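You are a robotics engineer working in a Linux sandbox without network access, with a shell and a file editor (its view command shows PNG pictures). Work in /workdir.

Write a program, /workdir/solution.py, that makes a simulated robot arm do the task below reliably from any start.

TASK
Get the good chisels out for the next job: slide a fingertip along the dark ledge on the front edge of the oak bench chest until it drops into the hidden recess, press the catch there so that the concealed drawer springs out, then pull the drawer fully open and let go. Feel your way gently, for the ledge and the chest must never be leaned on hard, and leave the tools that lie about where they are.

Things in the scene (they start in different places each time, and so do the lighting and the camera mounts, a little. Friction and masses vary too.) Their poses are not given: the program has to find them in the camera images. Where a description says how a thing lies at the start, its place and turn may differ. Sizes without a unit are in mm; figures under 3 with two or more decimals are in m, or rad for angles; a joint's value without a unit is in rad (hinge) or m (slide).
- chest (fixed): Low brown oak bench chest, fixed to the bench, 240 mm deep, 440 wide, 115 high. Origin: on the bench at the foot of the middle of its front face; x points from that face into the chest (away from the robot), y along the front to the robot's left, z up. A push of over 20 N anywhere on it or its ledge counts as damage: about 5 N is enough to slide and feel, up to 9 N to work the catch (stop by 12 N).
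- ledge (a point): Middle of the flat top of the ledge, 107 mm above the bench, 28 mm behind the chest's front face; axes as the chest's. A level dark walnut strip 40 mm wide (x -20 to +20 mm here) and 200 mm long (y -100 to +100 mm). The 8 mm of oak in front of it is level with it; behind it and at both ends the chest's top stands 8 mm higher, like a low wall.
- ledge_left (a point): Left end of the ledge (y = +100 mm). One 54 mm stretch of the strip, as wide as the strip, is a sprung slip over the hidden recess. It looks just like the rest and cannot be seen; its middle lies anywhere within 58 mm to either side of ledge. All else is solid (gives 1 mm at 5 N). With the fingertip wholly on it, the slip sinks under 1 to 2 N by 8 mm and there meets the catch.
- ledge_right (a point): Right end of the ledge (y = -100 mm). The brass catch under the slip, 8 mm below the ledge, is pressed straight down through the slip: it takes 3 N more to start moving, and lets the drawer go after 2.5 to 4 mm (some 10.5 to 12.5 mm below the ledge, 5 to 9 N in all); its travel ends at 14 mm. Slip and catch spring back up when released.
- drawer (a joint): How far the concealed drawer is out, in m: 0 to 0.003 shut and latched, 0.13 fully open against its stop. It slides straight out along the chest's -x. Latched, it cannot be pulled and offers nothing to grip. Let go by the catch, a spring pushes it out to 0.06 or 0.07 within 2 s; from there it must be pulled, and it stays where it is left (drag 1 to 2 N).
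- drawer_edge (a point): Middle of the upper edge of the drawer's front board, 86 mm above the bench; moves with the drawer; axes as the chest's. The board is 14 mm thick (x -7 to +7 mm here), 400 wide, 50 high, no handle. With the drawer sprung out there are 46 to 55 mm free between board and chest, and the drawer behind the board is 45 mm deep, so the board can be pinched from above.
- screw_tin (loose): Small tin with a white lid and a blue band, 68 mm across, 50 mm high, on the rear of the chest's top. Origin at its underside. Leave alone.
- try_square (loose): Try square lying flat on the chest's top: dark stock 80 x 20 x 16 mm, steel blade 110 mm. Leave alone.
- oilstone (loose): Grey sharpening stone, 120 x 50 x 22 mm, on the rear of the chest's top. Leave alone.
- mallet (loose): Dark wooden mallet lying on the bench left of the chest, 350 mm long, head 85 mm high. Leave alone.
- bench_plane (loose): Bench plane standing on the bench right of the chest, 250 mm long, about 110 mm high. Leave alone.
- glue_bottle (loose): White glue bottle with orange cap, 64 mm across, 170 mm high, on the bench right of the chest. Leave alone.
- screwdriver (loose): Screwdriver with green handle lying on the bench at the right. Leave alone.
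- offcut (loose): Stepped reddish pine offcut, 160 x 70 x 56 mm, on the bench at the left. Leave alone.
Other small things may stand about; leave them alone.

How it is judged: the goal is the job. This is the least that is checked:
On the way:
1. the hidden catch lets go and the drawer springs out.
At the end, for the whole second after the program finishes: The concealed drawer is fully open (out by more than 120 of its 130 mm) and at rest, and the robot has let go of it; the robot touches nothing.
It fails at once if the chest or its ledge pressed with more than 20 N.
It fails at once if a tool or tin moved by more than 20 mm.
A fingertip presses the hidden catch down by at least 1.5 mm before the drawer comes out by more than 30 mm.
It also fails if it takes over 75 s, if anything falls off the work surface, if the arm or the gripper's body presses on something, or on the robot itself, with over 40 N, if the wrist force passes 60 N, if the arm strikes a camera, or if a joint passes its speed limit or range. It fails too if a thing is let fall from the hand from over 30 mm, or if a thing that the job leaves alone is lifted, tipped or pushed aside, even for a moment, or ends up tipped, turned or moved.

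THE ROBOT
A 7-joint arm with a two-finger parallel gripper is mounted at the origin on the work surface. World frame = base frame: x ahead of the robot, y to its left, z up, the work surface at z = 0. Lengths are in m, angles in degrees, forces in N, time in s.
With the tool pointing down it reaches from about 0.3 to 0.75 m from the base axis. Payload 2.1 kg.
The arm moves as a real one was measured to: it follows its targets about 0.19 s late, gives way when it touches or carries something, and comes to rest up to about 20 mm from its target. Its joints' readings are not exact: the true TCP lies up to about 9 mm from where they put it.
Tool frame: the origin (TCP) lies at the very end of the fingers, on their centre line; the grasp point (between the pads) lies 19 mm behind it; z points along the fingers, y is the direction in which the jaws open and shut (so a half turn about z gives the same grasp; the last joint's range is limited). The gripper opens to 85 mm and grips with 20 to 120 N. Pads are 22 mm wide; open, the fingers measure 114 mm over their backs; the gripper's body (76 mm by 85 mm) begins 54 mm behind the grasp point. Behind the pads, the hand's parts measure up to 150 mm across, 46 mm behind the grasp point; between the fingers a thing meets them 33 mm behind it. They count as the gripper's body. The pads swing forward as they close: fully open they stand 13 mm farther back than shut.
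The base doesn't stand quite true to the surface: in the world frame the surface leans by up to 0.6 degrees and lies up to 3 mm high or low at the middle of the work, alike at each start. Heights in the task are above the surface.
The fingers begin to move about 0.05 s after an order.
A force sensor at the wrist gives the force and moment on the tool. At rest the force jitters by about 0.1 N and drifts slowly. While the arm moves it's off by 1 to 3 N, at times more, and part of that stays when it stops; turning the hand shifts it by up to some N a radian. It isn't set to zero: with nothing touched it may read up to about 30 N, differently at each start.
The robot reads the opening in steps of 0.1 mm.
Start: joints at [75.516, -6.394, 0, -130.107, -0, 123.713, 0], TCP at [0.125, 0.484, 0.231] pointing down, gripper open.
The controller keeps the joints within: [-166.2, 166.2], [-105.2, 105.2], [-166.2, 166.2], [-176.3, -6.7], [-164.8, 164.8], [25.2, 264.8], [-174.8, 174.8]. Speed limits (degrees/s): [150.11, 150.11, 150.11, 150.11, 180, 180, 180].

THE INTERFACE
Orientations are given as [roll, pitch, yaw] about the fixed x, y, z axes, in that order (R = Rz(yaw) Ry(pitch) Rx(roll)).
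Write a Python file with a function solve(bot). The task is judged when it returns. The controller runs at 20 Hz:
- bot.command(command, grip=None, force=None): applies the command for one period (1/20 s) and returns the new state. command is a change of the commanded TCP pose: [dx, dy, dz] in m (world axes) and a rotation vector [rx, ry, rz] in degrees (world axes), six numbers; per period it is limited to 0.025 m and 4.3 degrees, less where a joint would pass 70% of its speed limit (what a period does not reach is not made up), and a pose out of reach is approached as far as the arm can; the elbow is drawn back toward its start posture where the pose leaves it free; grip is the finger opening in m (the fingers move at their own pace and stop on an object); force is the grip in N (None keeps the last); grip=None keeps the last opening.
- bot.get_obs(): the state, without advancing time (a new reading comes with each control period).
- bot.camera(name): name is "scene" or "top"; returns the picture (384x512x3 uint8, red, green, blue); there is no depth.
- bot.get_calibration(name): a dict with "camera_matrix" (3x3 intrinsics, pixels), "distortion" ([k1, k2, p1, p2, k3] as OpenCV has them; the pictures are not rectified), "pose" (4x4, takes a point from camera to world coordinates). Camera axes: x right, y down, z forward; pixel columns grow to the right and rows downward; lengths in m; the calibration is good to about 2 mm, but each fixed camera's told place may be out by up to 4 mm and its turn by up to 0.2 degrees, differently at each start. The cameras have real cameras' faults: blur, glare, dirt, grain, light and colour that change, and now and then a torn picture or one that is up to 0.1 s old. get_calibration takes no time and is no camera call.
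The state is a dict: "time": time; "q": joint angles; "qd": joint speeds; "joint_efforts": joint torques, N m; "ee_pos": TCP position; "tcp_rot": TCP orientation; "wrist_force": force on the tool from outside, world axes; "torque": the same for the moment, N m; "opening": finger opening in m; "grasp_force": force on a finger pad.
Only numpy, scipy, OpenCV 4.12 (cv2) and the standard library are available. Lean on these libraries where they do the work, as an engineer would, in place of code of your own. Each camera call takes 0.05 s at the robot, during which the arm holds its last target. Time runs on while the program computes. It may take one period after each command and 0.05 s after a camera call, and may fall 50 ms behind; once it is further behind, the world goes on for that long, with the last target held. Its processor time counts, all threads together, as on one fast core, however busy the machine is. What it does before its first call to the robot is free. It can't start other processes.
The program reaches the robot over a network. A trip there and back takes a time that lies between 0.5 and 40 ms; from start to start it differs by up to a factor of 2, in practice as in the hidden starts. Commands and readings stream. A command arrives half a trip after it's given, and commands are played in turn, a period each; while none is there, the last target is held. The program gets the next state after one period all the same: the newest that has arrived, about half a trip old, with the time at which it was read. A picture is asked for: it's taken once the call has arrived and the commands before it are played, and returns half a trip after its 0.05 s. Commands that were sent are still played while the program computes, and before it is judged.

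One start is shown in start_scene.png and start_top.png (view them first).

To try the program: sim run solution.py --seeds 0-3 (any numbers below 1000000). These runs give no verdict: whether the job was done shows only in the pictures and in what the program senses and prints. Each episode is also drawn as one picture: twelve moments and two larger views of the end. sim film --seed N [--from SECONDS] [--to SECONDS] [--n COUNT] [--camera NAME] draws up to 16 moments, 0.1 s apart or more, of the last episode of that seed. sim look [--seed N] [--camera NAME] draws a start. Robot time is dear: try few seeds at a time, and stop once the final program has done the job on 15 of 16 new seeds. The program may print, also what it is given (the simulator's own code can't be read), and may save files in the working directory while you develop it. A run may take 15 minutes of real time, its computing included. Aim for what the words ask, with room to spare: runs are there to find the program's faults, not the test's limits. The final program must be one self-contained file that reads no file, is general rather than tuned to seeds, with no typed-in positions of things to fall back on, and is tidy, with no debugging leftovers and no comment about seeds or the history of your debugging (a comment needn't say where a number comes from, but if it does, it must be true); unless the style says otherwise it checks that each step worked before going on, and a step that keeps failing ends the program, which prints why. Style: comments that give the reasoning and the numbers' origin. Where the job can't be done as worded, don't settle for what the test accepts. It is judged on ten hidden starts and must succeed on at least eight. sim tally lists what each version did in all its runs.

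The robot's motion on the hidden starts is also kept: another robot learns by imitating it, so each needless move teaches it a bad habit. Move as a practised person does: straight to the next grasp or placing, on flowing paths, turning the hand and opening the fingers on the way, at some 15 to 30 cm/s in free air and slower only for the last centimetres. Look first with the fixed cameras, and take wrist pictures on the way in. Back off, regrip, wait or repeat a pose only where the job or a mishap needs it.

View /workdir/start_scene.png

View /workdir/start_top.png

```bash
cd /workdir; ls -la; sim --help; sim run --help; sim look --help; sim film --help; python3 -V; nproc
```

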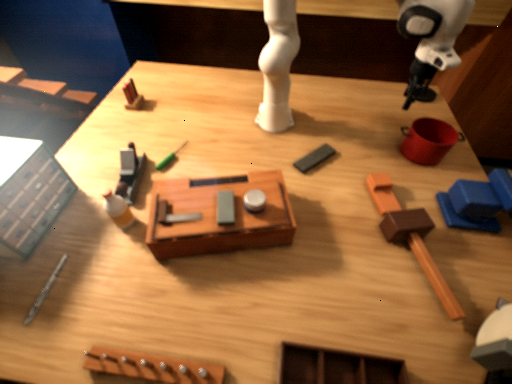

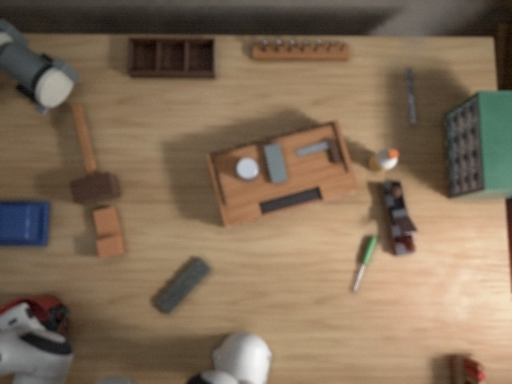

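```text
total 512
drwxr-xr-x  3 agent agent   4096 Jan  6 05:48 .
drwxr-xr-x 23 root  root    4096 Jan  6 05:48 ..
drwxr-xr-x  2 agent agent   4096 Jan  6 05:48 pics
-rw-r--r--  1 agent agent 274673 Jan  1  1970 start_scene.png
-rw-r--r--  1 agent agent 233250 Jan  1  1970 start_top.png
usage: sim [-h] {run,look,film,tally} ...

positional arguments:
  {run,look,film,tally}

options:
  -h, --help            show this help message and exit
usage: sim run [-h] [--seeds SEEDS] [--film] program

positional arguments:
  program

options:
  -h, --help     show this help message and exit
  --seeds SEEDS
  --film
usage: sim look [-h] [--seed SEED] [--camera CAMERA]

options:
  -h, --help       show this help message and exit
  --seed SEED
  --camera CAMERA
usage: sim film [-h] [--seed SEED] [--from START] [--to STOP] [--n N]
                [--camera CAMERA]

options:
  -h, --help       show this help message and exit
  --seed SEED
  --from START
  --to STOP
  --n N
  --camera CAMERA
Python 3.13.15
4
```

```bash
cd /workdir; for s in 1 2 3; do sim look --seed $s; done; ls -la pics; sim tally; python3 -c "import scipy,cv2,numpy;print(scipy.__version__,cv2.__version__,numpy.__version__)"; pip list 2>/dev/null
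```

```text
picture: /workdir/pics/look_1.png
picture: /workdir/pics/look_2.png
picture: /workdir/pics/look_3.png
total 632
drwxr-xr-x 2 agent agent   4096 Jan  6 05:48 .
drwxr-xr-x 3 agent agent   4096 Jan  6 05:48 ..
-rw-r--r-- 1 agent agent 227940 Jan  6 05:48 look_1.png
-rw-r--r-- 1 agent agent 204540 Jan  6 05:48 look_2.png
-rw-r--r-- 1 agent agent 204796 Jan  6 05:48 look_3.png
no runs yet
1.16.1 4.12.0 2.3.5
```

View /workdir/pics/look_1.png

View /workdir/pics/look_2.png

View /workdir/pics/look_3.png

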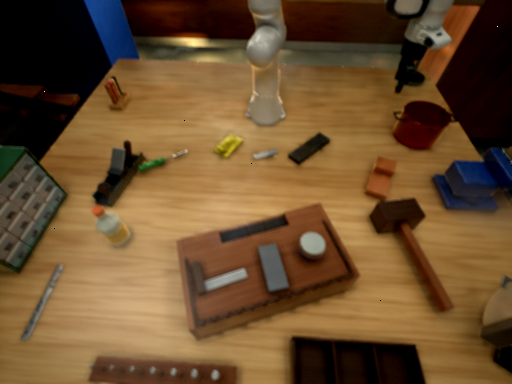

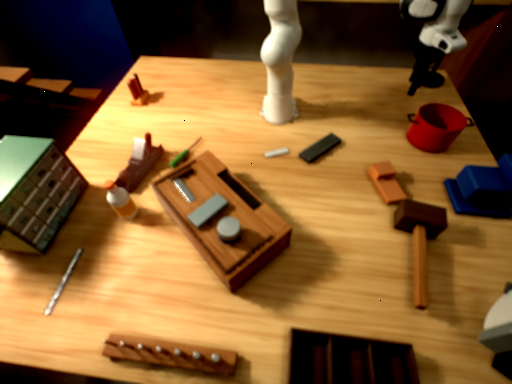

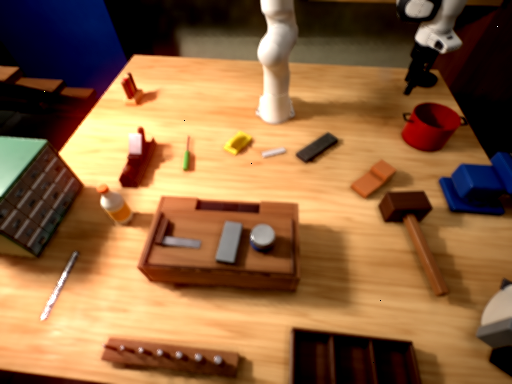

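```bash
cd /workdir; mkdir -p data; cat > cap.py <<'E'
import numpy as np, pickle, glob, time
def solve(bot):
    d={'obs':bot.get_obs()}
    for n in ('top','scene'):
        d[n+'_cal']=bot.get_calibration(n)
        d[n]=[bot.camera(n) for _ in range(3)]
    d['obs2']=bot.get_obs()
    k=len(glob.glob('/workdir/data/cap_*.pkl'))
    pickle.dump(d,open('/workdir/data/cap_%d.pkl'%k,'wb'))
    print(k,d['obs'],d['obs2']['time'],d['top_cal'],d['scene_cal'])
E
time sim run cap.py --seeds 0-1; ls data pics
```

```text
seed 0: ran (1.61 s)
  peaks (forces smoothed over 0.04 s; joint_speed as a share of its limit): {'wrist_N': 0.05, 'joint_speed': 0.0}
  printed:
    1 {'time': 0.0, 'q': array([ 7.55148459e+01, -6.05826871e+00,  1.90274248e-03, -1.30074636e+02,
           -6.32324245e-04,  1.23715635e+02,  1.89163939e-03]), 'qd': array([-0.11422514, -0.04162168, -0.09350038, -0.0072261 ,  0.05096232,
            0.17689408,  0.0288872 ]), 'joint_efforts': array([ 8.64910696e-02, -2.74548987e+01, -1.74581726e-02,  2.34120113e+01,
            6.70118258e-01,  2.55315934e+00, -6.05868348e-02]), 'ee_pos': array([0.1249653 , 0.48377837, 0.22864558]), 'tcp_rot': array([179.99926513,   0.30073301,  75.51519625]), 'wrist_force': array([  3.37147448,   6.41883091, -10.74764105]), 'torque': array([ 0.163841  , -0.21256149, -0.07871793]), 'grasp_force': 0.0, 'opening': 0.08537600000000001} 0.3083 {'camera_matrix': array([[428.856,   0.   , 255.5  ],
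           [  0.   , 428.856, 191.5  ],
           [  0.   ,   0.   ,   1.   ]]), 'distortion': array([0., 0., 0., 0., 0.]), 'pose': array([[-0.00591264, -0.99049459,  0.13742452,  0.34869594],
           [-0.99991375,  0.00424439, -0.01242921, -0.02053606],
           [ 0.01172778, -0.13748616, -0.99043426,  1.43168513],
           [ 0.        ,  0.        ,  0.        ,  1.        ]])} {'camera_matrix': array([[269.36888889,   0.        , 255.5       ],
           [  0.        , 269.36888889, 191.5       ],
           [  0.        ,   0.        ,   1.        ]]), 'distortion': array([ 0.003 , -0.0001,  0.    ,  0.    ,  0.    ]), 'pose': array([[-0.11780168,  0.79907824, -0.58957334,  1.06418695],
           [ 0.99302228,  0.09154312, -0.07434118,  0.0458578 ],
           [-0.00543304, -0.59421698, -0.80428643,  0.82641992],
           [ 0.        ,  0.        ,  0.        ,  1.        ]])}
seed 1: ran (1.61 s)
  peaks (forces smoothed over 0.04 s; joint_speed as a share of its limit): {'wrist_N': 0.05, 'joint_speed': 0.0}
  printed:
    0 {'time': 0.0, 'q': array([ 7.55160529e+01, -6.05716254e+00,  2.19446736e-04, -1.30075838e+02,
           -2.91356111e-04,  1.23718827e+02, -4.94122515e-04]), 'qd': array([-0.09755304,  0.00071946,  0.12401946,  0.09140519,  0.06527376,
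            0.0903529 ,  0.06155087]), 'joint_efforts': array([ 8.72633700e-02, -2.74491520e+01, -1.46955492e-02,  2.34188520e+01,
            6.75237300e-01,  2.55536646e+00, -6.06768119e-02]), 'ee_pos': array([0.12496904, 0.48378223, 0.2286313 ]), 'tcp_rot': array([179.99973793,   0.29984803,  75.51692685]), 'wrist_force': array([ 0.93897791, -6.16285296, -2.7726008 ]), 'torque': array([-0.0665719 ,  0.00544447, -0.06238564]), 'grasp_force': 0.0, 'opening': 0.08537600000000001} 0.3083 {'camera_matrix': array([[428.856,   0.   , 255.5  ],
           [  0.   , 428.856, 191.5  ],
           [  0.   ,   0.   ,   1.   ]]), 'distortion': array([0., 0., 0., 0., 0.]), 'pose': array([[-0.02006487, -0.9892778 ,  0.14466108,  0.33363734],
           [-0.99977241,  0.01880433, -0.01007596, -0.01048615],
           [ 0.00724767, -0.14483033, -0.98942996,  1.45421294],
           [ 0.        ,  0.        ,  0.        ,  1.        ]])} {'camera_matrix': array([[269.36888889,   0.        , 255.5       ],
           [  0.        , 269.36888889, 191.5       ],
           [  0.        ,   0.        ,   1.        ]]), 'distortion': array([ 0.003 , -0.0001,  0.    ,  0.    ,  0.    ]), 'pose': array([[-0.06075368,  0.79048683, -0.60945842,  1.06615718],
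           [ 0.99814364,  0.04549939, -0.0404855 ,  0.02348602],
           [-0.00427327, -0.61078669, -0.79178366,  0.79019122],
           [ 0.        ,  0.        ,  0.        ,  1.        ]])}
2 run
data:
cap_0.pkl
cap_1.pkl

pics:
look_1.png
look_2.png
look_3.png

real	0m7.527s
user	0m0.037s
sys	0m0.008s
```

```bash
cd /workdir; cat > cap.py <<'E'
import numpy as np, pickle
def solve(bot):
    d={'obs':bot.get_obs()}
    for n in ('top','scene'):
        d[n+'_cal']=bot.get_calibration(n)
        d[n]=[bot.camera(n) for _ in range(3)]
    k='%08d'%(abs(d['top_cal']['pose'][0][3])*1e8)
    pickle.dump(d,open('/workdir/data/cap_%s.pkl'%k,'wb'))
    print(k)
E
time sim run cap.py --seeds 2-17 | grep -v peaks | paste - - -; cat > mont.py <<'E'
import pickle,glob,cv2,numpy as np
fs=sorted(glob.glob('data/cap_*.pkl'))
for cam in('top','scene'):
  for j in range(0,len(fs),9):
    ims=[]
    for f in fs[j:j+9]:
        im=pickle.load(open(f,'rb'))[cam][0][:,:,::-1].copy()
        cv2.putText(im,f[9:-4],(5,15),0,.5,(0,255,255));ims.append(im)
    while len(ims)<9: ims.append(ims[0]*0)
    cv2.imwrite(f'pics/m_{cam}_{j//9}.png',np.vstack([np.hstack(ims[i:i+3]) for i in (0,3,6)]))
E
python3 mont.py; ls pics
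```

```text
seed 2: ran (1.61 s)	  printed:	    34330998
seed 3: ran (1.61 s)	  printed:	    35657077
seed 4: ran (1.61 s)	  printed:	    33427825
seed 5: ran (1.61 s)	  printed:	    34256223
seed 6: ran (1.61 s)	  printed:	    37061191
seed 7: ran (1.61 s)	  printed:	    33095547
seed 8: ran (1.61 s)	  printed:	    36460269
seed 9: ran (1.61 s)	  printed:	    34169431
seed 10: ran (1.61 s)	  printed:	    36924248
seed 11: ran (1.61 s)	  printed:	    34063984
seed 12: ran (1.61 s)	  printed:	    35324870
seed 13: ran (1.61 s)	  printed:	    36690947
seed 14: ran (1.61 s)	  printed:	    36405123
seed 15: ran (1.61 s)	  printed:	    33891569
seed 16: ran (1.61 s)	  printed:	    34497424
seed 17: ran (1.61 s)	  printed:	    37177327
16 run		
look_1.png
look_2.png
look_3.png
m_scene_0.png
m_scene_1.png
m_top_0.png
m_top_1.png

real	0m32.373s
user	0m0.039s
sys	0m0.008s
```

View /workdir/pics/m_top_0.png

View /workdir/pics/m_top_1.png

View /workdir/pics/m_scene_0.png

View /workdir/pics/m_scene_1.png

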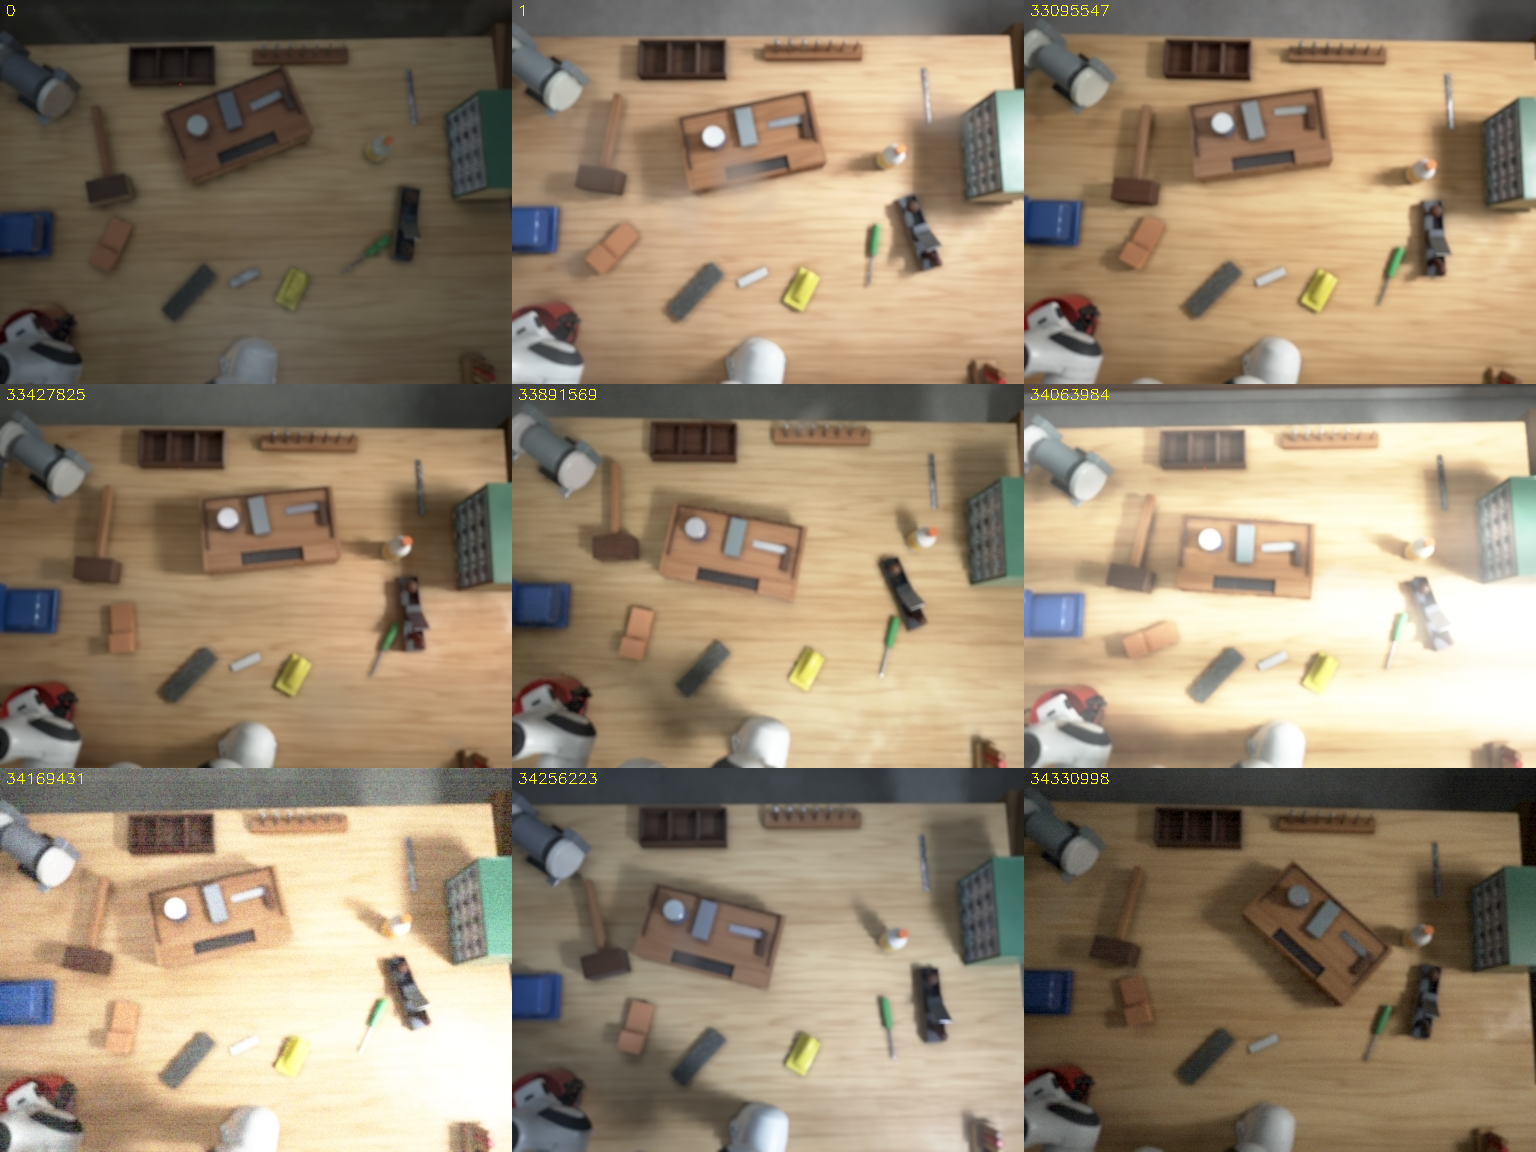

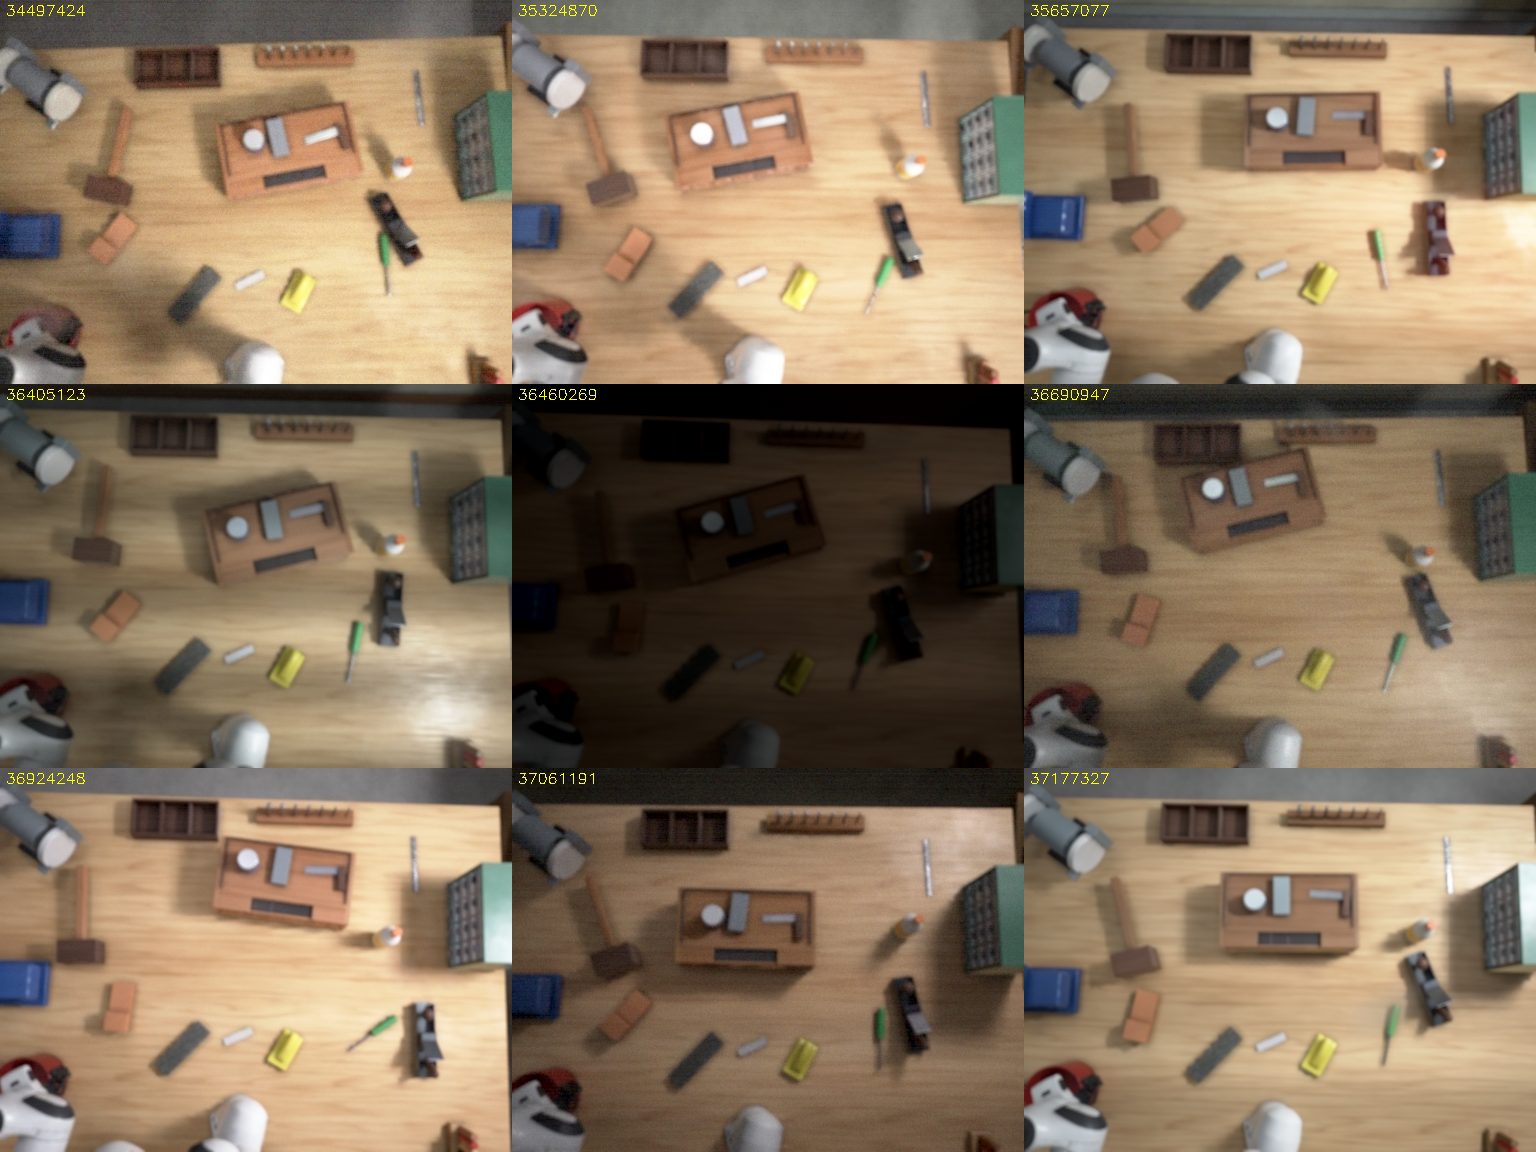

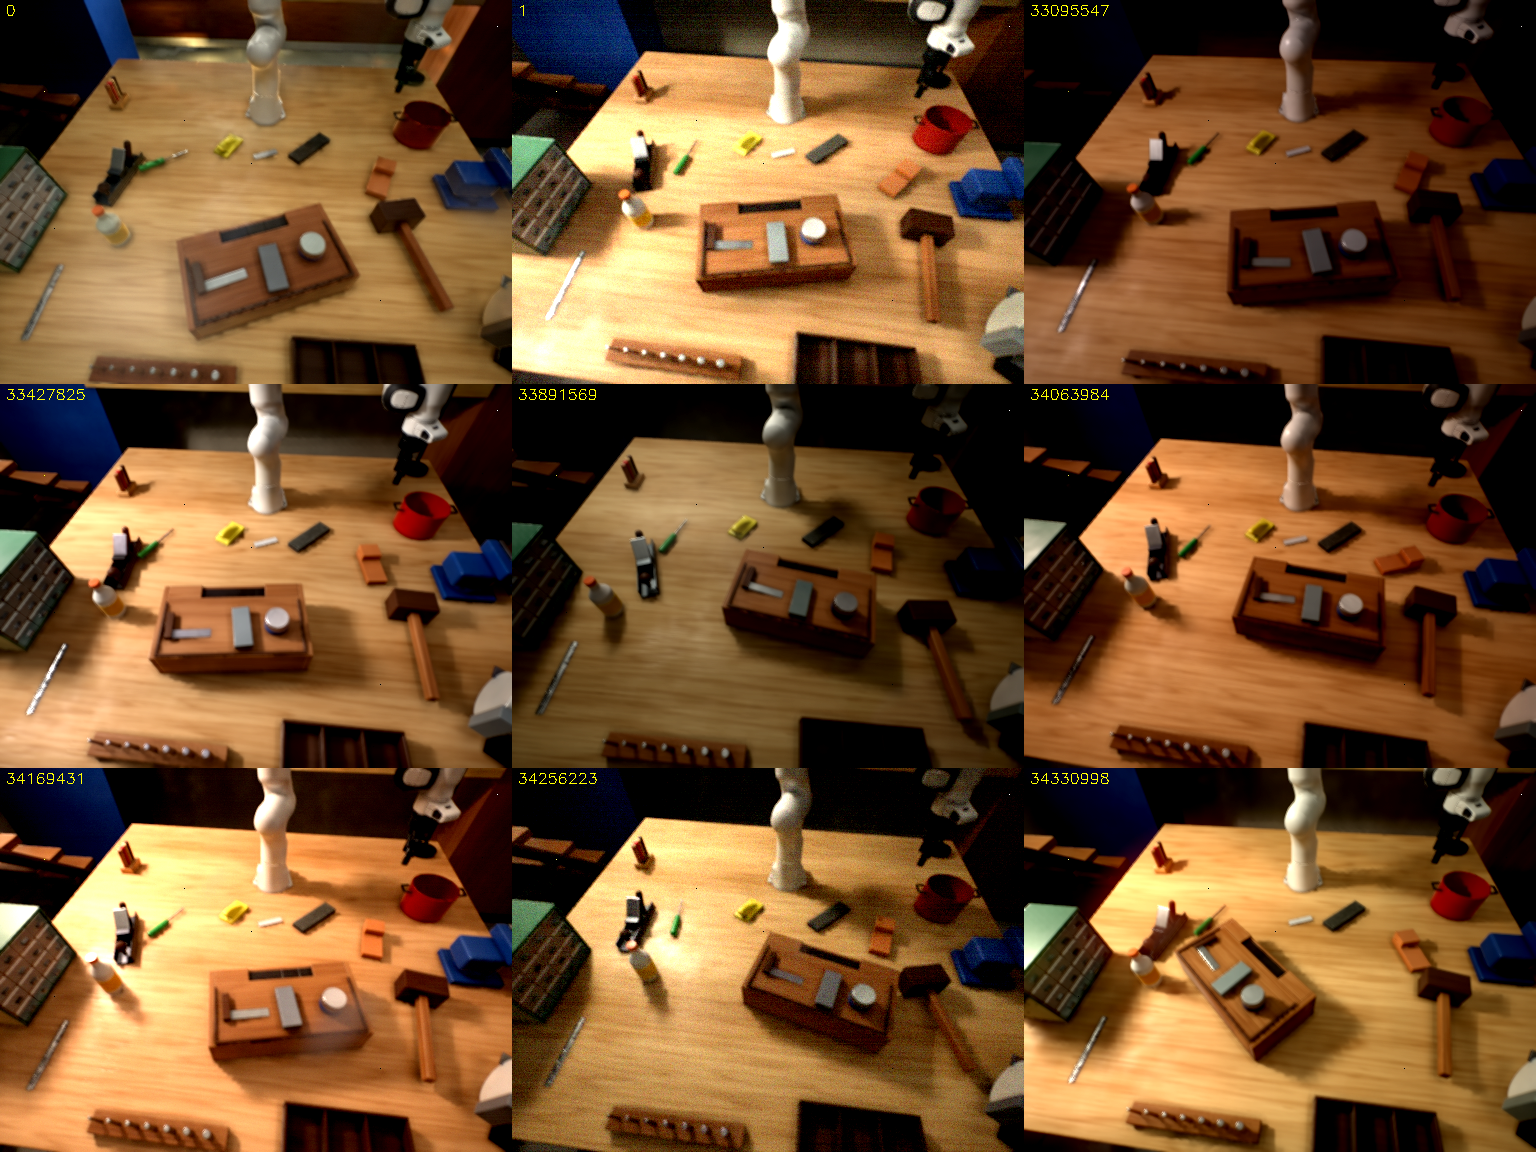

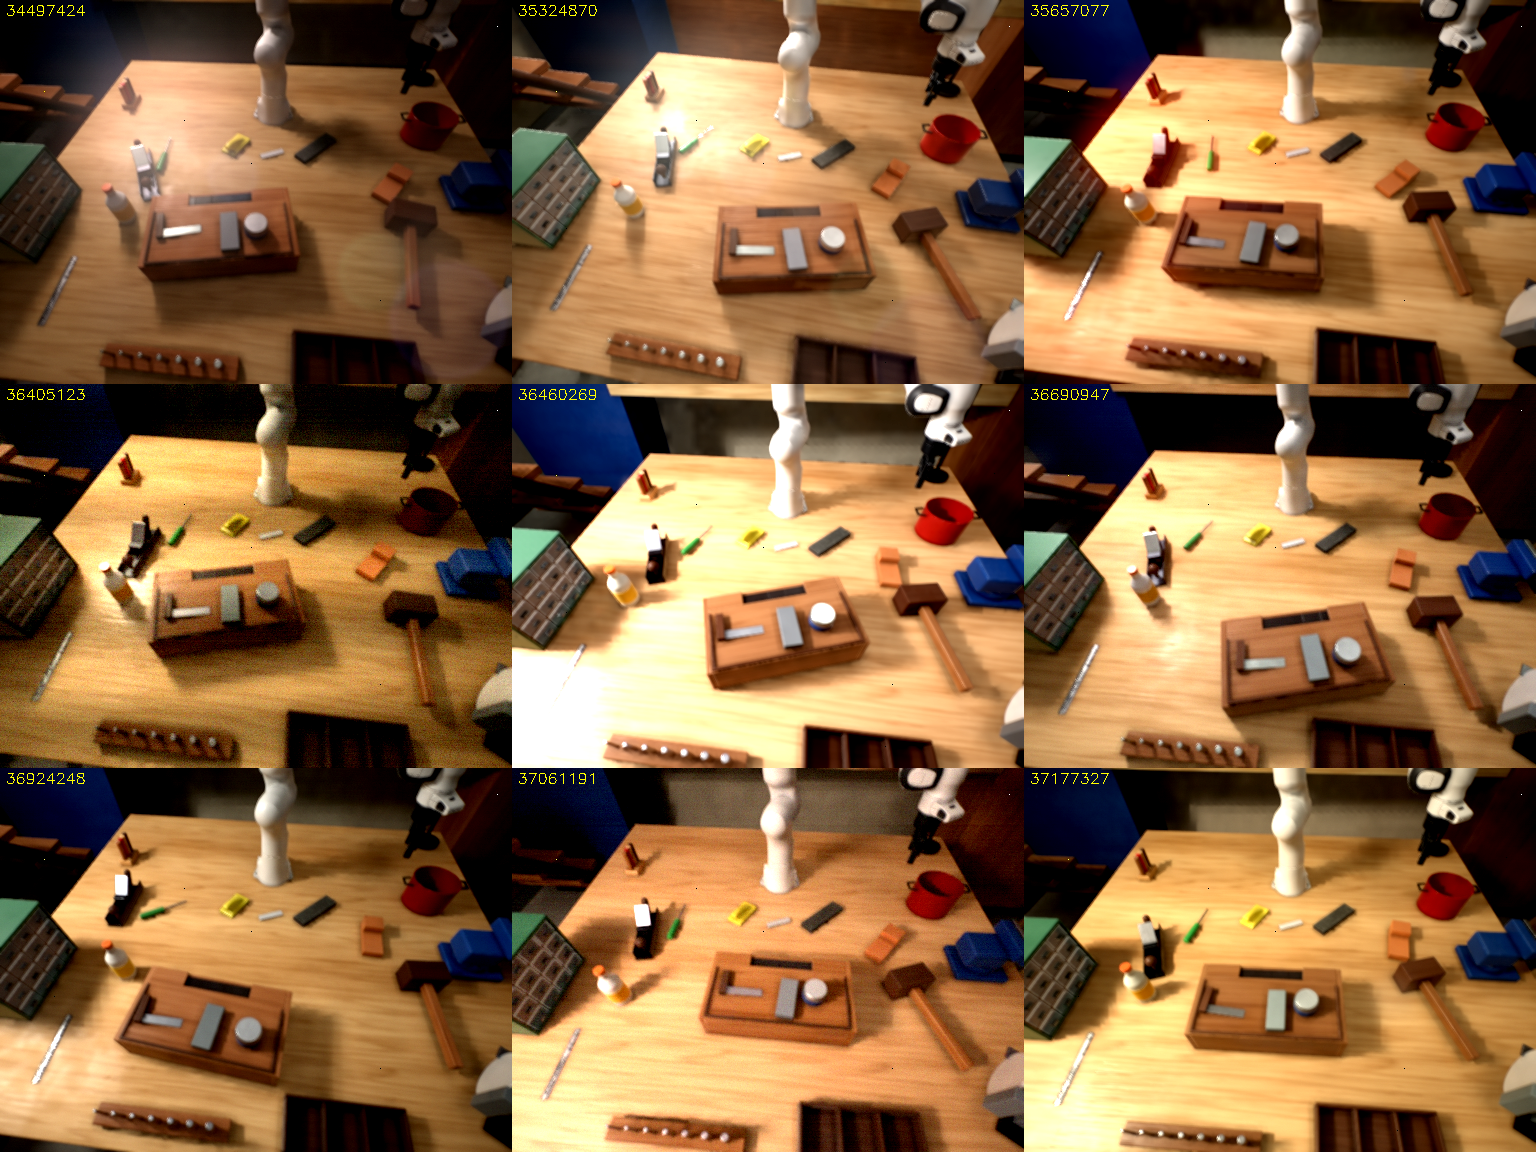

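```bash
cd /workdir; cat > vis0.py <<'E'
import numpy as np, cv2, pickle, glob, time
def project(cal, P):
    T=np.linalg.inv(cal['pose']); Q=P@T[:3,:3].T+T[:3,3]
    x=Q[...,0]/Q[...,2]; y=Q[...,1]/Q[...,2]
    k1,k2,p1,p2,k3=cal['distortion']; r=x*x+y*y; g=1+r*(k1+r*(k2+r*k3))
    K=cal['camera_matrix']
    return K[0,0]*(x*g+2*p1*x*y+p2*(r+2*x*x))+K[0,2], K[1,1]*(y*g+p1*(r+2*y*y)+2*p2*x*y)+K[1,2]
def plan(im,cal,o,yaw,xs,ys,z):
    X,Y=np.meshgrid(xs,ys,indexing='ij'); c,s=np.cos(yaw),np.sin(yaw)
    P=np.stack([o[0]+c*X-s*Y,o[1]+s*X+c*Y,X*0+z],-1)
    u,v=project(cal,P)
    return cv2.remap(im,u.astype('f4'),v.astype('f4'),cv2.INTER_CUBIC,borderMode=cv2.BORDER_REPLICATE)
def coarse(ims,cals):
    res=.005
    xs=np.arange(.2,.95,res); ys=np.arange(-.5,.5,res)
    maps=[]
    for im,cal in zip(ims,cals):
        p=plan(im,cal,(0,0),0,xs,ys,.107); maps.append(np.log(p[...,0].clip(0)+.03*p[...,0].mean()+1))
    best=(-9,)
    g=np.arange(-28,29)*res; X,Y=np.meshgrid(g,g,indexing='ij')
    for yaw in np.radians(np.arange(-75,76,5)):
        c,s=np.cos(yaw),np.sin(yaw); a=c*X+s*Y; b=-s*X+c*Y
        ins=(abs(a)<.018)&(abs(b)<.098)
        parts=[(a>.024)&(a<.045)&(abs(b)<.1),(a<-.024)&(a>-.04)&(abs(b)<.1),(abs(a)<.02)&(b>.105)&(b<.135),(abs(a)<.02)&(b<-.105)&(b>-.135)]
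        sc=0
        for m in maps:
            sc=sc+np.min([cv2.filter2D(m,-1,(p/p.sum()-ins/ins.sum()).astype('f4')) for p in parts],0)
        i=np.unravel_index(sc.argmax(),sc.shape)
        if sc[i]>best[0]: best=(sc[i],xs[i[0]],ys[i[1]],yaw)
    return best
if __name__=='__main__':
  out=[]
  for f in sorted(glob.glob('data/cap_*.pkl')):
    d=pickle.load(open(f,'rb'))
    ims=[np.median(d[n],0).astype('f4') for n in('top','scene')]; cals=[d[n+'_cal'] for n in('top','scene')]
    t=time.time();b=coarse(ims,cals); print(f,np.round(b,3),time.time()-t)
    row=[]
    for im,cal in zip(ims,cals):
        p=plan(im,cal,b[1:3],b[3],np.arange(.25,-.08,-.002),np.arange(.26,-.26,-.002),.107)
        p=(p/np.percentile(p,98)*255).clip(0,255).astype('u1')[...,::-1].copy()
        row.append(p)
    out.append(np.hstack(row))
  cv2.imwrite('pics/rect.png',np.vstack([np.hstack(out[i:i+3]) for i in range(0,18,3)]))
E
python3 vis0.py
```

View /workdir/pics/rect.png

```text
data/cap_0.pkl [ 1.404  0.675 -0.005  0.349] 0.4384627342224121
data/cap_1.pkl [ 1.323  0.6   -0.01   0.262] 0.4158773422241211
data/cap_33095547.pkl [2.687 0.625 0.04  0.175] 0.40647101402282715
data/cap_33427825.pkl [ 1.872  0.595 -0.07   0.087] 0.5105781555175781
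data/cap_33891569.pkl [ 2.781  0.505  0.115 -0.175] 0.6048328876495361
data/cap_34063984.pkl [2.424 0.505 0.095 0.   ] 0.6322681903839111
data/cap_34169431.pkl [1.46  0.595 0.07  0.175] 0.6047279834747314
data/cap_34256223.pkl [ 2.16   0.51   0.17  -0.262] 0.5454981327056885
data/cap_34330998.pkl [ 1.702  0.555 -0.095 -0.698] 0.5366878509521484
data/cap_34497424.pkl [ 1.028  0.585 -0.14   0.175] 0.5339162349700928
data/cap_35324870.pkl [1.202 0.61  0.04  0.175] 0.5792672634124756
data/cap_35657077.pkl [ 1.198  0.625 -0.115  0.087] 0.5901193618774414
data/cap_36405123.pkl [1.403 0.66  0.495 0.   ] 0.4940779209136963
data/cap_36460269.pkl [ 2.83   0.6   -0.01   0.262] 0.4321777820587158
data/cap_36690947.pkl [1.68  0.69  0.045 0.262] 0.4511706829071045
data/cap_36924248.pkl [ 2.147  0.68  -0.12  -0.087] 0.4977421760559082
data/cap_37061191.pkl [1.495 0.55  0.03  0.   ] 0.5792326927185059
data/cap_37177327.pkl [ 1.604  0.59  -0.04   0.   ] 0.6168947219848633
```

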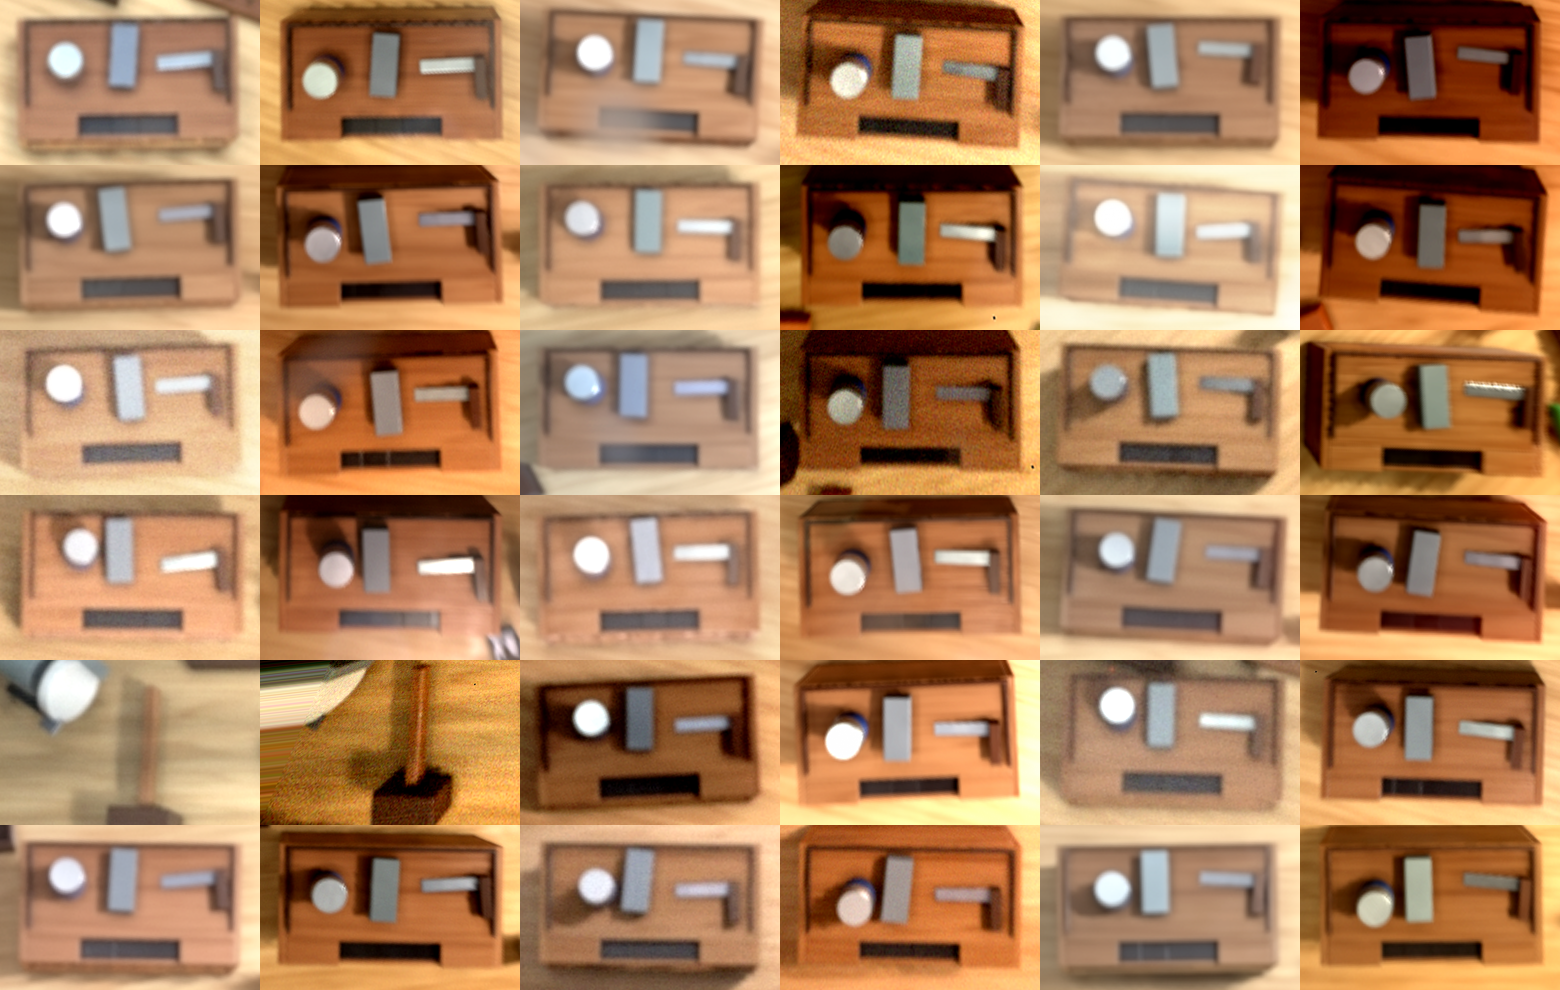

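```bash
cd /workdir; cat > vis.py <<'E'
import numpy as np, cv2
from scipy.optimize import minimize
from scipy.ndimage import map_coordinates
LEDGE_Z=.107; TOP_Z=.115
class Frame:
    def __init__(s,x,y,yaw):
        s.origin=np.array([x,y,0.]); s.yaw=yaw
        c,n=np.cos(yaw),np.sin(yaw); s.rot=np.array([[c,-n,0],[n,c,0],[0,0,1.]])
    def to_world(s,p): return np.asarray(p)@s.rot.T+s.origin
    def to_local(s,p): return (np.asarray(p)-s.origin)@s.rot
def grid(xs,ys,z):
    x,y=np.meshgrid(xs,ys,indexing='ij'); return np.stack([x,y,np.full_like(x,z)],-1)
class View:
    def __init__(s,img,cal):
        s.cal=cal; s.img=img
        red=cv2.GaussianBlur(img[...,0].astype('f4'),(0,0),.7)
        s.red=red/max(red.mean(),1)
    def pix(s,P):
        T=np.linalg.inv(s.cal['pose']); Q=P@T[:3,:3].T+T[:3,3]
        x=Q[...,0]/Q[...,2]; y=Q[...,1]/Q[...,2]
        k1,k2,p1,p2,k3=s.cal['distortion']; r=x*x+y*y; g=1+r*(k1+r*(k2+r*k3))
        K=s.cal['camera_matrix']
        return K[0,0]*(x*g+2*p1*x*y+p2*(r+2*x*x))+K[0,2], K[1,1]*(y*g+p1*(r+2*y*y)+2*p2*x*y)+K[1,2]
    def sample(s,P):
        u,v=s.pix(P); return map_coordinates(s.red,[v,u],order=1,mode='nearest')
def candidates(views,n=4):
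    res=.005; N=220
    axis=(np.arange(N)-(N-1)/2)*res
    centre=np.array([.55,0,0])
    plans=[v.sample(grid(axis,axis,LEDGE_Z)+centre) for v in views]
    # template
    xs=np.arange(-5,10)*res+res/2; ys=np.arange(-38,38)*res+res/2
    g=grid(xs,ys,0); tpl=1-((abs(g[...,0])<.02)&(abs(g[...,1])<.1)).astype('f4')
    tpl=cv2.GaussianBlur(tpl,(0,0),.8)
    found=[]
    for deg in range(-80,81,4):
        M=cv2.getRotationMatrix2D(((N-1)/2,)*2,-deg,1)
        sc=sum(cv2.matchTemplate(cv2.warpAffine(p,M,(N,N),borderMode=cv2.BORDER_REFLECT),tpl,cv2.TM_CCOEFF_NORMED) for p in plans)/len(plans)
        _,top,_,(j,i)=cv2.minMaxLoc(sc)
        p=Frame(*centre[:2],np.radians(deg)).to_world([axis[i]-xs[0],axis[j]-ys[0],0])
        found.append((top,p[0],p[1],np.radians(deg)))
    found.sort(reverse=True)
    out=[]
    for f in found:
        if all(np.hypot(f[1]-o[1],f[2]-o[2])>.05 for o in out): out.append(f)
    return out[:n]
def outline():
    al=np.linspace(-.09,.09,25); ac=np.linspace(-.012,.010,6)
    return [(grid([.02],al,TOP_Z)[0],np.array([1.,0,0])),(grid([-.02],al,LEDGE_Z)[0],np.array([-1.,0,0])),
            (grid(ac,[.1],TOP_Z)[:,0],np.array([0,1.,0])),(grid(ac,[-.1],TOP_Z)[:,0],np.array([0,-1.,0]))]
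def refine(view,guess):
    E=outline(); P=np.vstack([e[0] for e in E]); Nn=np.vstack([np.tile(e[1],(len(e[0]),1)) for e in E])
    pts=np.stack([P+Nn*d for d in(.002,.005,-.002,-.005)])
    def steps(v):
        f=Frame(guess[0]+v[0]*1e-3,guess[1]+v[1]*1e-3,guess[2]+v[2]*.01)
        s=view.sample(f.to_world(pts)); return (s[0]+s[1]-s[2]-s[3])/2
    r=minimize(lambda v:-steps(v).mean(),np.zeros(3),method='Nelder-Mead',options=dict(initial_simplex=np.vstack([np.zeros(3),3*np.eye(3)]),xatol=.1,fatol=1e-3))
    v=r.x; st=steps(v)
    return np.array(guess)+v*[1e-3,1e-3,.01],[st[a:b].mean() for a,b in((0,25),(25,50),(50,56),(56,62))]
if __name__=='__main__':
  import pickle,glob,time
  cv2.setNumThreads(1)
  np.set_printoptions(precision=3,suppress=True,linewidth=200)
  out=[]
  for f in sorted(glob.glob('data/cap_*.pkl')):
    d=pickle.load(open(f,'rb'))
    t=time.time()
    vs=[View(d[n][0],d[n+'_cal']) for n in('top','scene')]
    c=candidates(vs); t1=time.time()-t
    r=[refine(v,c[0][1:]) for v in vs]
    F=Frame(*r[0][0]); dd=F.to_local([*r[1][0][:2],0])*1e3
    rep=[[refine(View(d[n][k],d[n+'_cal']),c[0][1:])[0] for k in range(3)] for n in('top','scene')]
    print(f[9:-4].ljust(9),np.array([x[0] for x in c[:2]]),r[0][0],'diff',dd[:2].round(1),np.degrees(r[1][0][2]-r[0][0][2]).round(1),np.array(r[0][1]).round(2),np.array(r[1][1]).round(2),round(t1,2),(np.ptp(rep,axis=1)*1e3).round(1).ravel())
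E
python3 vis.py
```

```text
0         [0.951 0.659] [ 0.675 -0.     0.363] diff [-0.7 -8.2] -0.1 [0.27 0.21 0.3  0.28] [0.42 0.52 0.52 0.49] 0.1 [0.1 0.3 1.3 0.  0.  0.5]
1         [0.808 0.792] [ 0.757 -0.16  -1.409] diff [ 1.7 23.9] 1.2 [ 0.2   0.05  0.32 -0.01] [0.52 0.07 0.5  0.32] 0.12 [0.  0.1 0.9 0.4 0.4 2.9]
33095547  [0.95  0.816] [0.629 0.042 0.161] diff [-4.4  0.8] -0.6 [0.22 0.17 0.23 0.31] [0.5  0.78 0.61 0.74] 0.12 [0.  0.1 0.9 0.2 0.1 0.7]
33427825  [0.935 0.814] [ 0.601 -0.07   0.113] diff [-3.3  0.1] -0.6 [0.28 0.23 0.29 0.42] [0.57 0.61 0.68 0.77] 0.12 [0.1 0.1 1.6 0.1 0.1 1. ]
33891569  [0.94  0.696] [ 0.506  0.115 -0.172] diff [ 1.1 -3.3] -0.7 [0.3  0.26 0.32 0.36] [0.65 0.64 0.76 0.84] 0.08 [0.  0.1 0.4 0.1 0.1 1.2]
34063984  [0.932 0.668] [ 0.505  0.097 -0.073] diff [-0.  -2.5] -0.6 [0.19 0.19 0.19 0.26] [0.55 0.66 0.52 0.64] 0.08 [0.1 0.9 3.2 0.1 0.  1.4]
34169431  [0.889 0.834] [0.6   0.068 0.198] diff [-8.8  1.1] -0.3 [0.28 0.25 0.29 0.33] [0.53 0.55 0.57 0.64] 0.08 [0.2 0.1 3.8 0.3 0.1 3. ]
34256223  [0.917 0.715] [ 0.514  0.171 -0.264] diff [-1.  -2.2] -0.6 [0.25 0.21 0.2  0.32] [0.53 0.62 0.57 0.4 ] 0.08 [0.1 0.1 0.6 0.3 0.2 2.5]
34330998  [0.919 0.671] [ 0.561 -0.095 -0.733] diff [-8.  -2.9] -0.3 [0.38 0.26 0.35 0.4 ] [0.69 0.49 0.6  0.56] 0.08 [0.1 0.2 0.3 0.1 0.1 0.7]
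34497424  [0.855 0.693] [ 0.588 -0.143  0.165] diff [3.6 5.5] -0.6 [0.36 0.32 0.36 0.4 ] [0.41 0.4  0.52 0.32] 0.08 [0.2 0.3 1.9 0.1 0.2 1.6]
35324870  [0.94  0.761] [0.609 0.041 0.194] diff [ 0.4 -3. ] -0.4 [0.27 0.25 0.34 0.3 ] [0.34 0.38 0.38 0.45] 0.07 [0.1 0.1 0.2 0.1 0.1 1.2]
35657077  [0.897 0.803] [ 0.628 -0.117  0.036] diff [-4.4  2.5] -0.3 [0.22 0.19 0.24 0.32] [0.39 0.57 0.47 0.55] 0.08 [0.2 1.3 3.2 0.2 0.1 0.7]
36405123  [0.919 0.795] [ 0.563 -0.125  0.255] diff [-1.5 -1.9] -0.4 [0.33 0.25 0.32 0.39] [0.55 0.63 0.7  0.72] 0.08 [0.2 0.1 3.3 0.5 0.2 8.6]
36460269  [0.958 0.755] [ 0.598 -0.008  0.309] diff [ 1.8 -0.8] -0.6 [0.42 0.37 0.45 0.53] [0.5  0.52 0.48 0.69] 0.08 [0.3 0.3 3.9 0.  0.  0.3]
36690947  [0.915 0.703] [0.694 0.043 0.239] diff [-7.4 -1.2] -0.6 [0.26 0.2  0.26 0.31] [0.57 0.66 0.66 0.67] 0.07 [0.2 0.3 7.6 0.1 0.2 1.6]
36924248  [0.952 0.645] [ 0.683 -0.119 -0.104] diff [-2.8  1.9] -0.1 [0.3  0.23 0.29 0.38] [0.68 0.66 0.69 0.81] 0.08 [0.1 0.3 1.1 0.  0.1 0.8]
37061191  [0.931 0.782] [ 0.552  0.03  -0.014] diff [0.6 1.4] -0.5 [0.36 0.22 0.31 0.38] [0.51 0.38 0.49 0.62] 0.07 [0.1 0.1 0.8 0.1 0.  2.1]
37177327  [0.939 0.803] [ 0.588 -0.036  0.018] diff [ 4.3 -6.5] -0.8 [0.25 0.17 0.24 0.33] [0.46 0.49 0.47 0.61] 0.07 [0.3 0.  5.4 0.1 0.1 0.3]
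```

```bash
cd /workdir; sed '/^if __name__/,$d' vis.py > exp1.py; cat >> exp1.py <<'E'
import pickle
from scipy.spatial.transform import Rotation as Rot
def solve(bot):
    log=[];pics=[]
    o=bot.get_obs()
    vs=[View(bot.camera(n),bot.get_calibration(n)) for n in('top','scene')]
    c=candidates(vs); r=np.mean([refine(v,c[0][1:])[0] for v in vs],0); F=Frame(*r)
    st=dict(cmd=o['ee_pos'].copy(),o=o)
    def step(p,ph,rot=(0,0,0),grip=None):
        d=p-st['cmd']; st['cmd']=p.copy()
        st['o']=o=bot.command([*d,*rot],grip=grip,force=20 if grip is not None else None)
        log.append(dict(o,cmd=p.copy(),ph=ph)); return o
    p0=st['cmd'].copy(); p3=F.to_world([0,.07,.135]); p1=p0+(p3-p0)*[.4,.4,0]; p2=p3+[0,0,.1]
    dy=np.degrees(F.yaw)+90-o['tcp_rot'][2]; N=64; sp=0
    for k in range(1,N+1):
        t=k/N; s=t**3*(10-15*t+6*t*t)
        step((1-s)**3*p0+3*s*(1-s)**2*p1+3*s*s*(1-s)*p2+s**3*p3,0,(0,0,dy*(s-sp)),0.); sp=s
    for k in range(10): o=step(p3,1)
    for k in range(20):
        e=p3-o['ee_pos']; o=step(st['cmd']+.12*e,2)
    f0=np.mean([l['wrist_force'] for l in log[-4:]],0)
    pics.append([bot.camera(n) for n in('top','scene')])
    def loc(): return F.to_local(st['o']['ee_pos']),(st['o']['wrist_force']-f0)@F.rot
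    for k in range(120):
        p,f=loc()
        if f[2]>4.5: break
        step(st['cmd']+F.rot@[-.08*p[0],.08*(.07-p[1]),-.0007],3)
    for k in range(20):
        p,f=loc(); step(st['cmd']+[0,0,(f[2]-5)*.00008],4)
    pics.append([bot.camera(n) for n in('top','scene')])
    for k in range(140):
        p,f=loc()
        if f[1]>8 or p[1]<-.07 or f[2]>12: break
        step(st['cmd']+F.rot@[-.05*p[0],-.0012,(f[2]-5)*.00008],5)
    for k in range(10): step(st['cmd']+F.rot@[0,.0008,0],6)
    for k in range(60):
        p,f=loc()
        if f[2]>9.5: break
        step(st['cmd']+[0,0,-.0004],7)
    for k in range(20): step(st['cmd'],8)
    for k in range(20): step(st['cmd']+[0,0,.003],9)
    for k in range(20): step(st['cmd'],10)
    pics.append([bot.camera(n) for n in('top','scene')])
    pickle.dump(dict(log=log,F=r,f0=f0,pics=pics,cals=[v.cal for v in vs]),open('/workdir/data/exp_%08d.pkl'%(vs[0].cal['pose'][0][3]*1e8),'wb'))
E
sim run exp1.py --seeds 3-4; ls data pics | grep -v cap_
cat > show.py <<'E'
import pickle,sys,numpy as np
from vis import Frame
np.set_printoptions(precision=1,suppress=True,linewidth=200,floatmode='fixed')
d=pickle.load(open(sys.argv[1],'rb')); F=Frame(*d['F'])
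for l in d['log'][::int(sys.argv[2])]:
    print(l['ph'],'%.2f'%l['time'],F.to_local(l['cmd'])*1e3,F.to_local(l['ee_pos'])*1e3,(l['wrist_force']-d['f0'])@F.rot,l['tcp_rot'],'%.1f'%(l['opening']*1e3))
E
python3 -c "import matplotlib"
```

```text
seed 3: ran (19.86 s, 0.05 s of it while the program computed)
  peaks (forces smoothed over 0.04 s; joint_speed as a share of its limit): {'wrist_N': 11.12, 'joint_speed': 0.43}
seed 4: ran (17.99 s, 0.08 s of it while the program computed)
  peaks (forces smoothed over 0.04 s; joint_speed as a share of its limit): {'wrist_N': 11.9, 'joint_speed': 0.41}
seed 3 drawn, picture: /workdir/pics/film_20_3.png
seed 4 drawn, picture: /workdir/pics/film_20_4.png
2 run
data:
exp_33427825.pkl
exp_35657077.pkl

pics:
film_20_3.png
film_20_4.png
look_1.png
look_2.png
look_3.png
m_scene_0.png
m_scene_1.png
m_top_0.png
m_top_1.png
rect.png
Traceback (most recent call last):
  File "<string>", line 1, in <module>
    import matplotlib
ModuleNotFoundError: No module named 'matplotlib'
```

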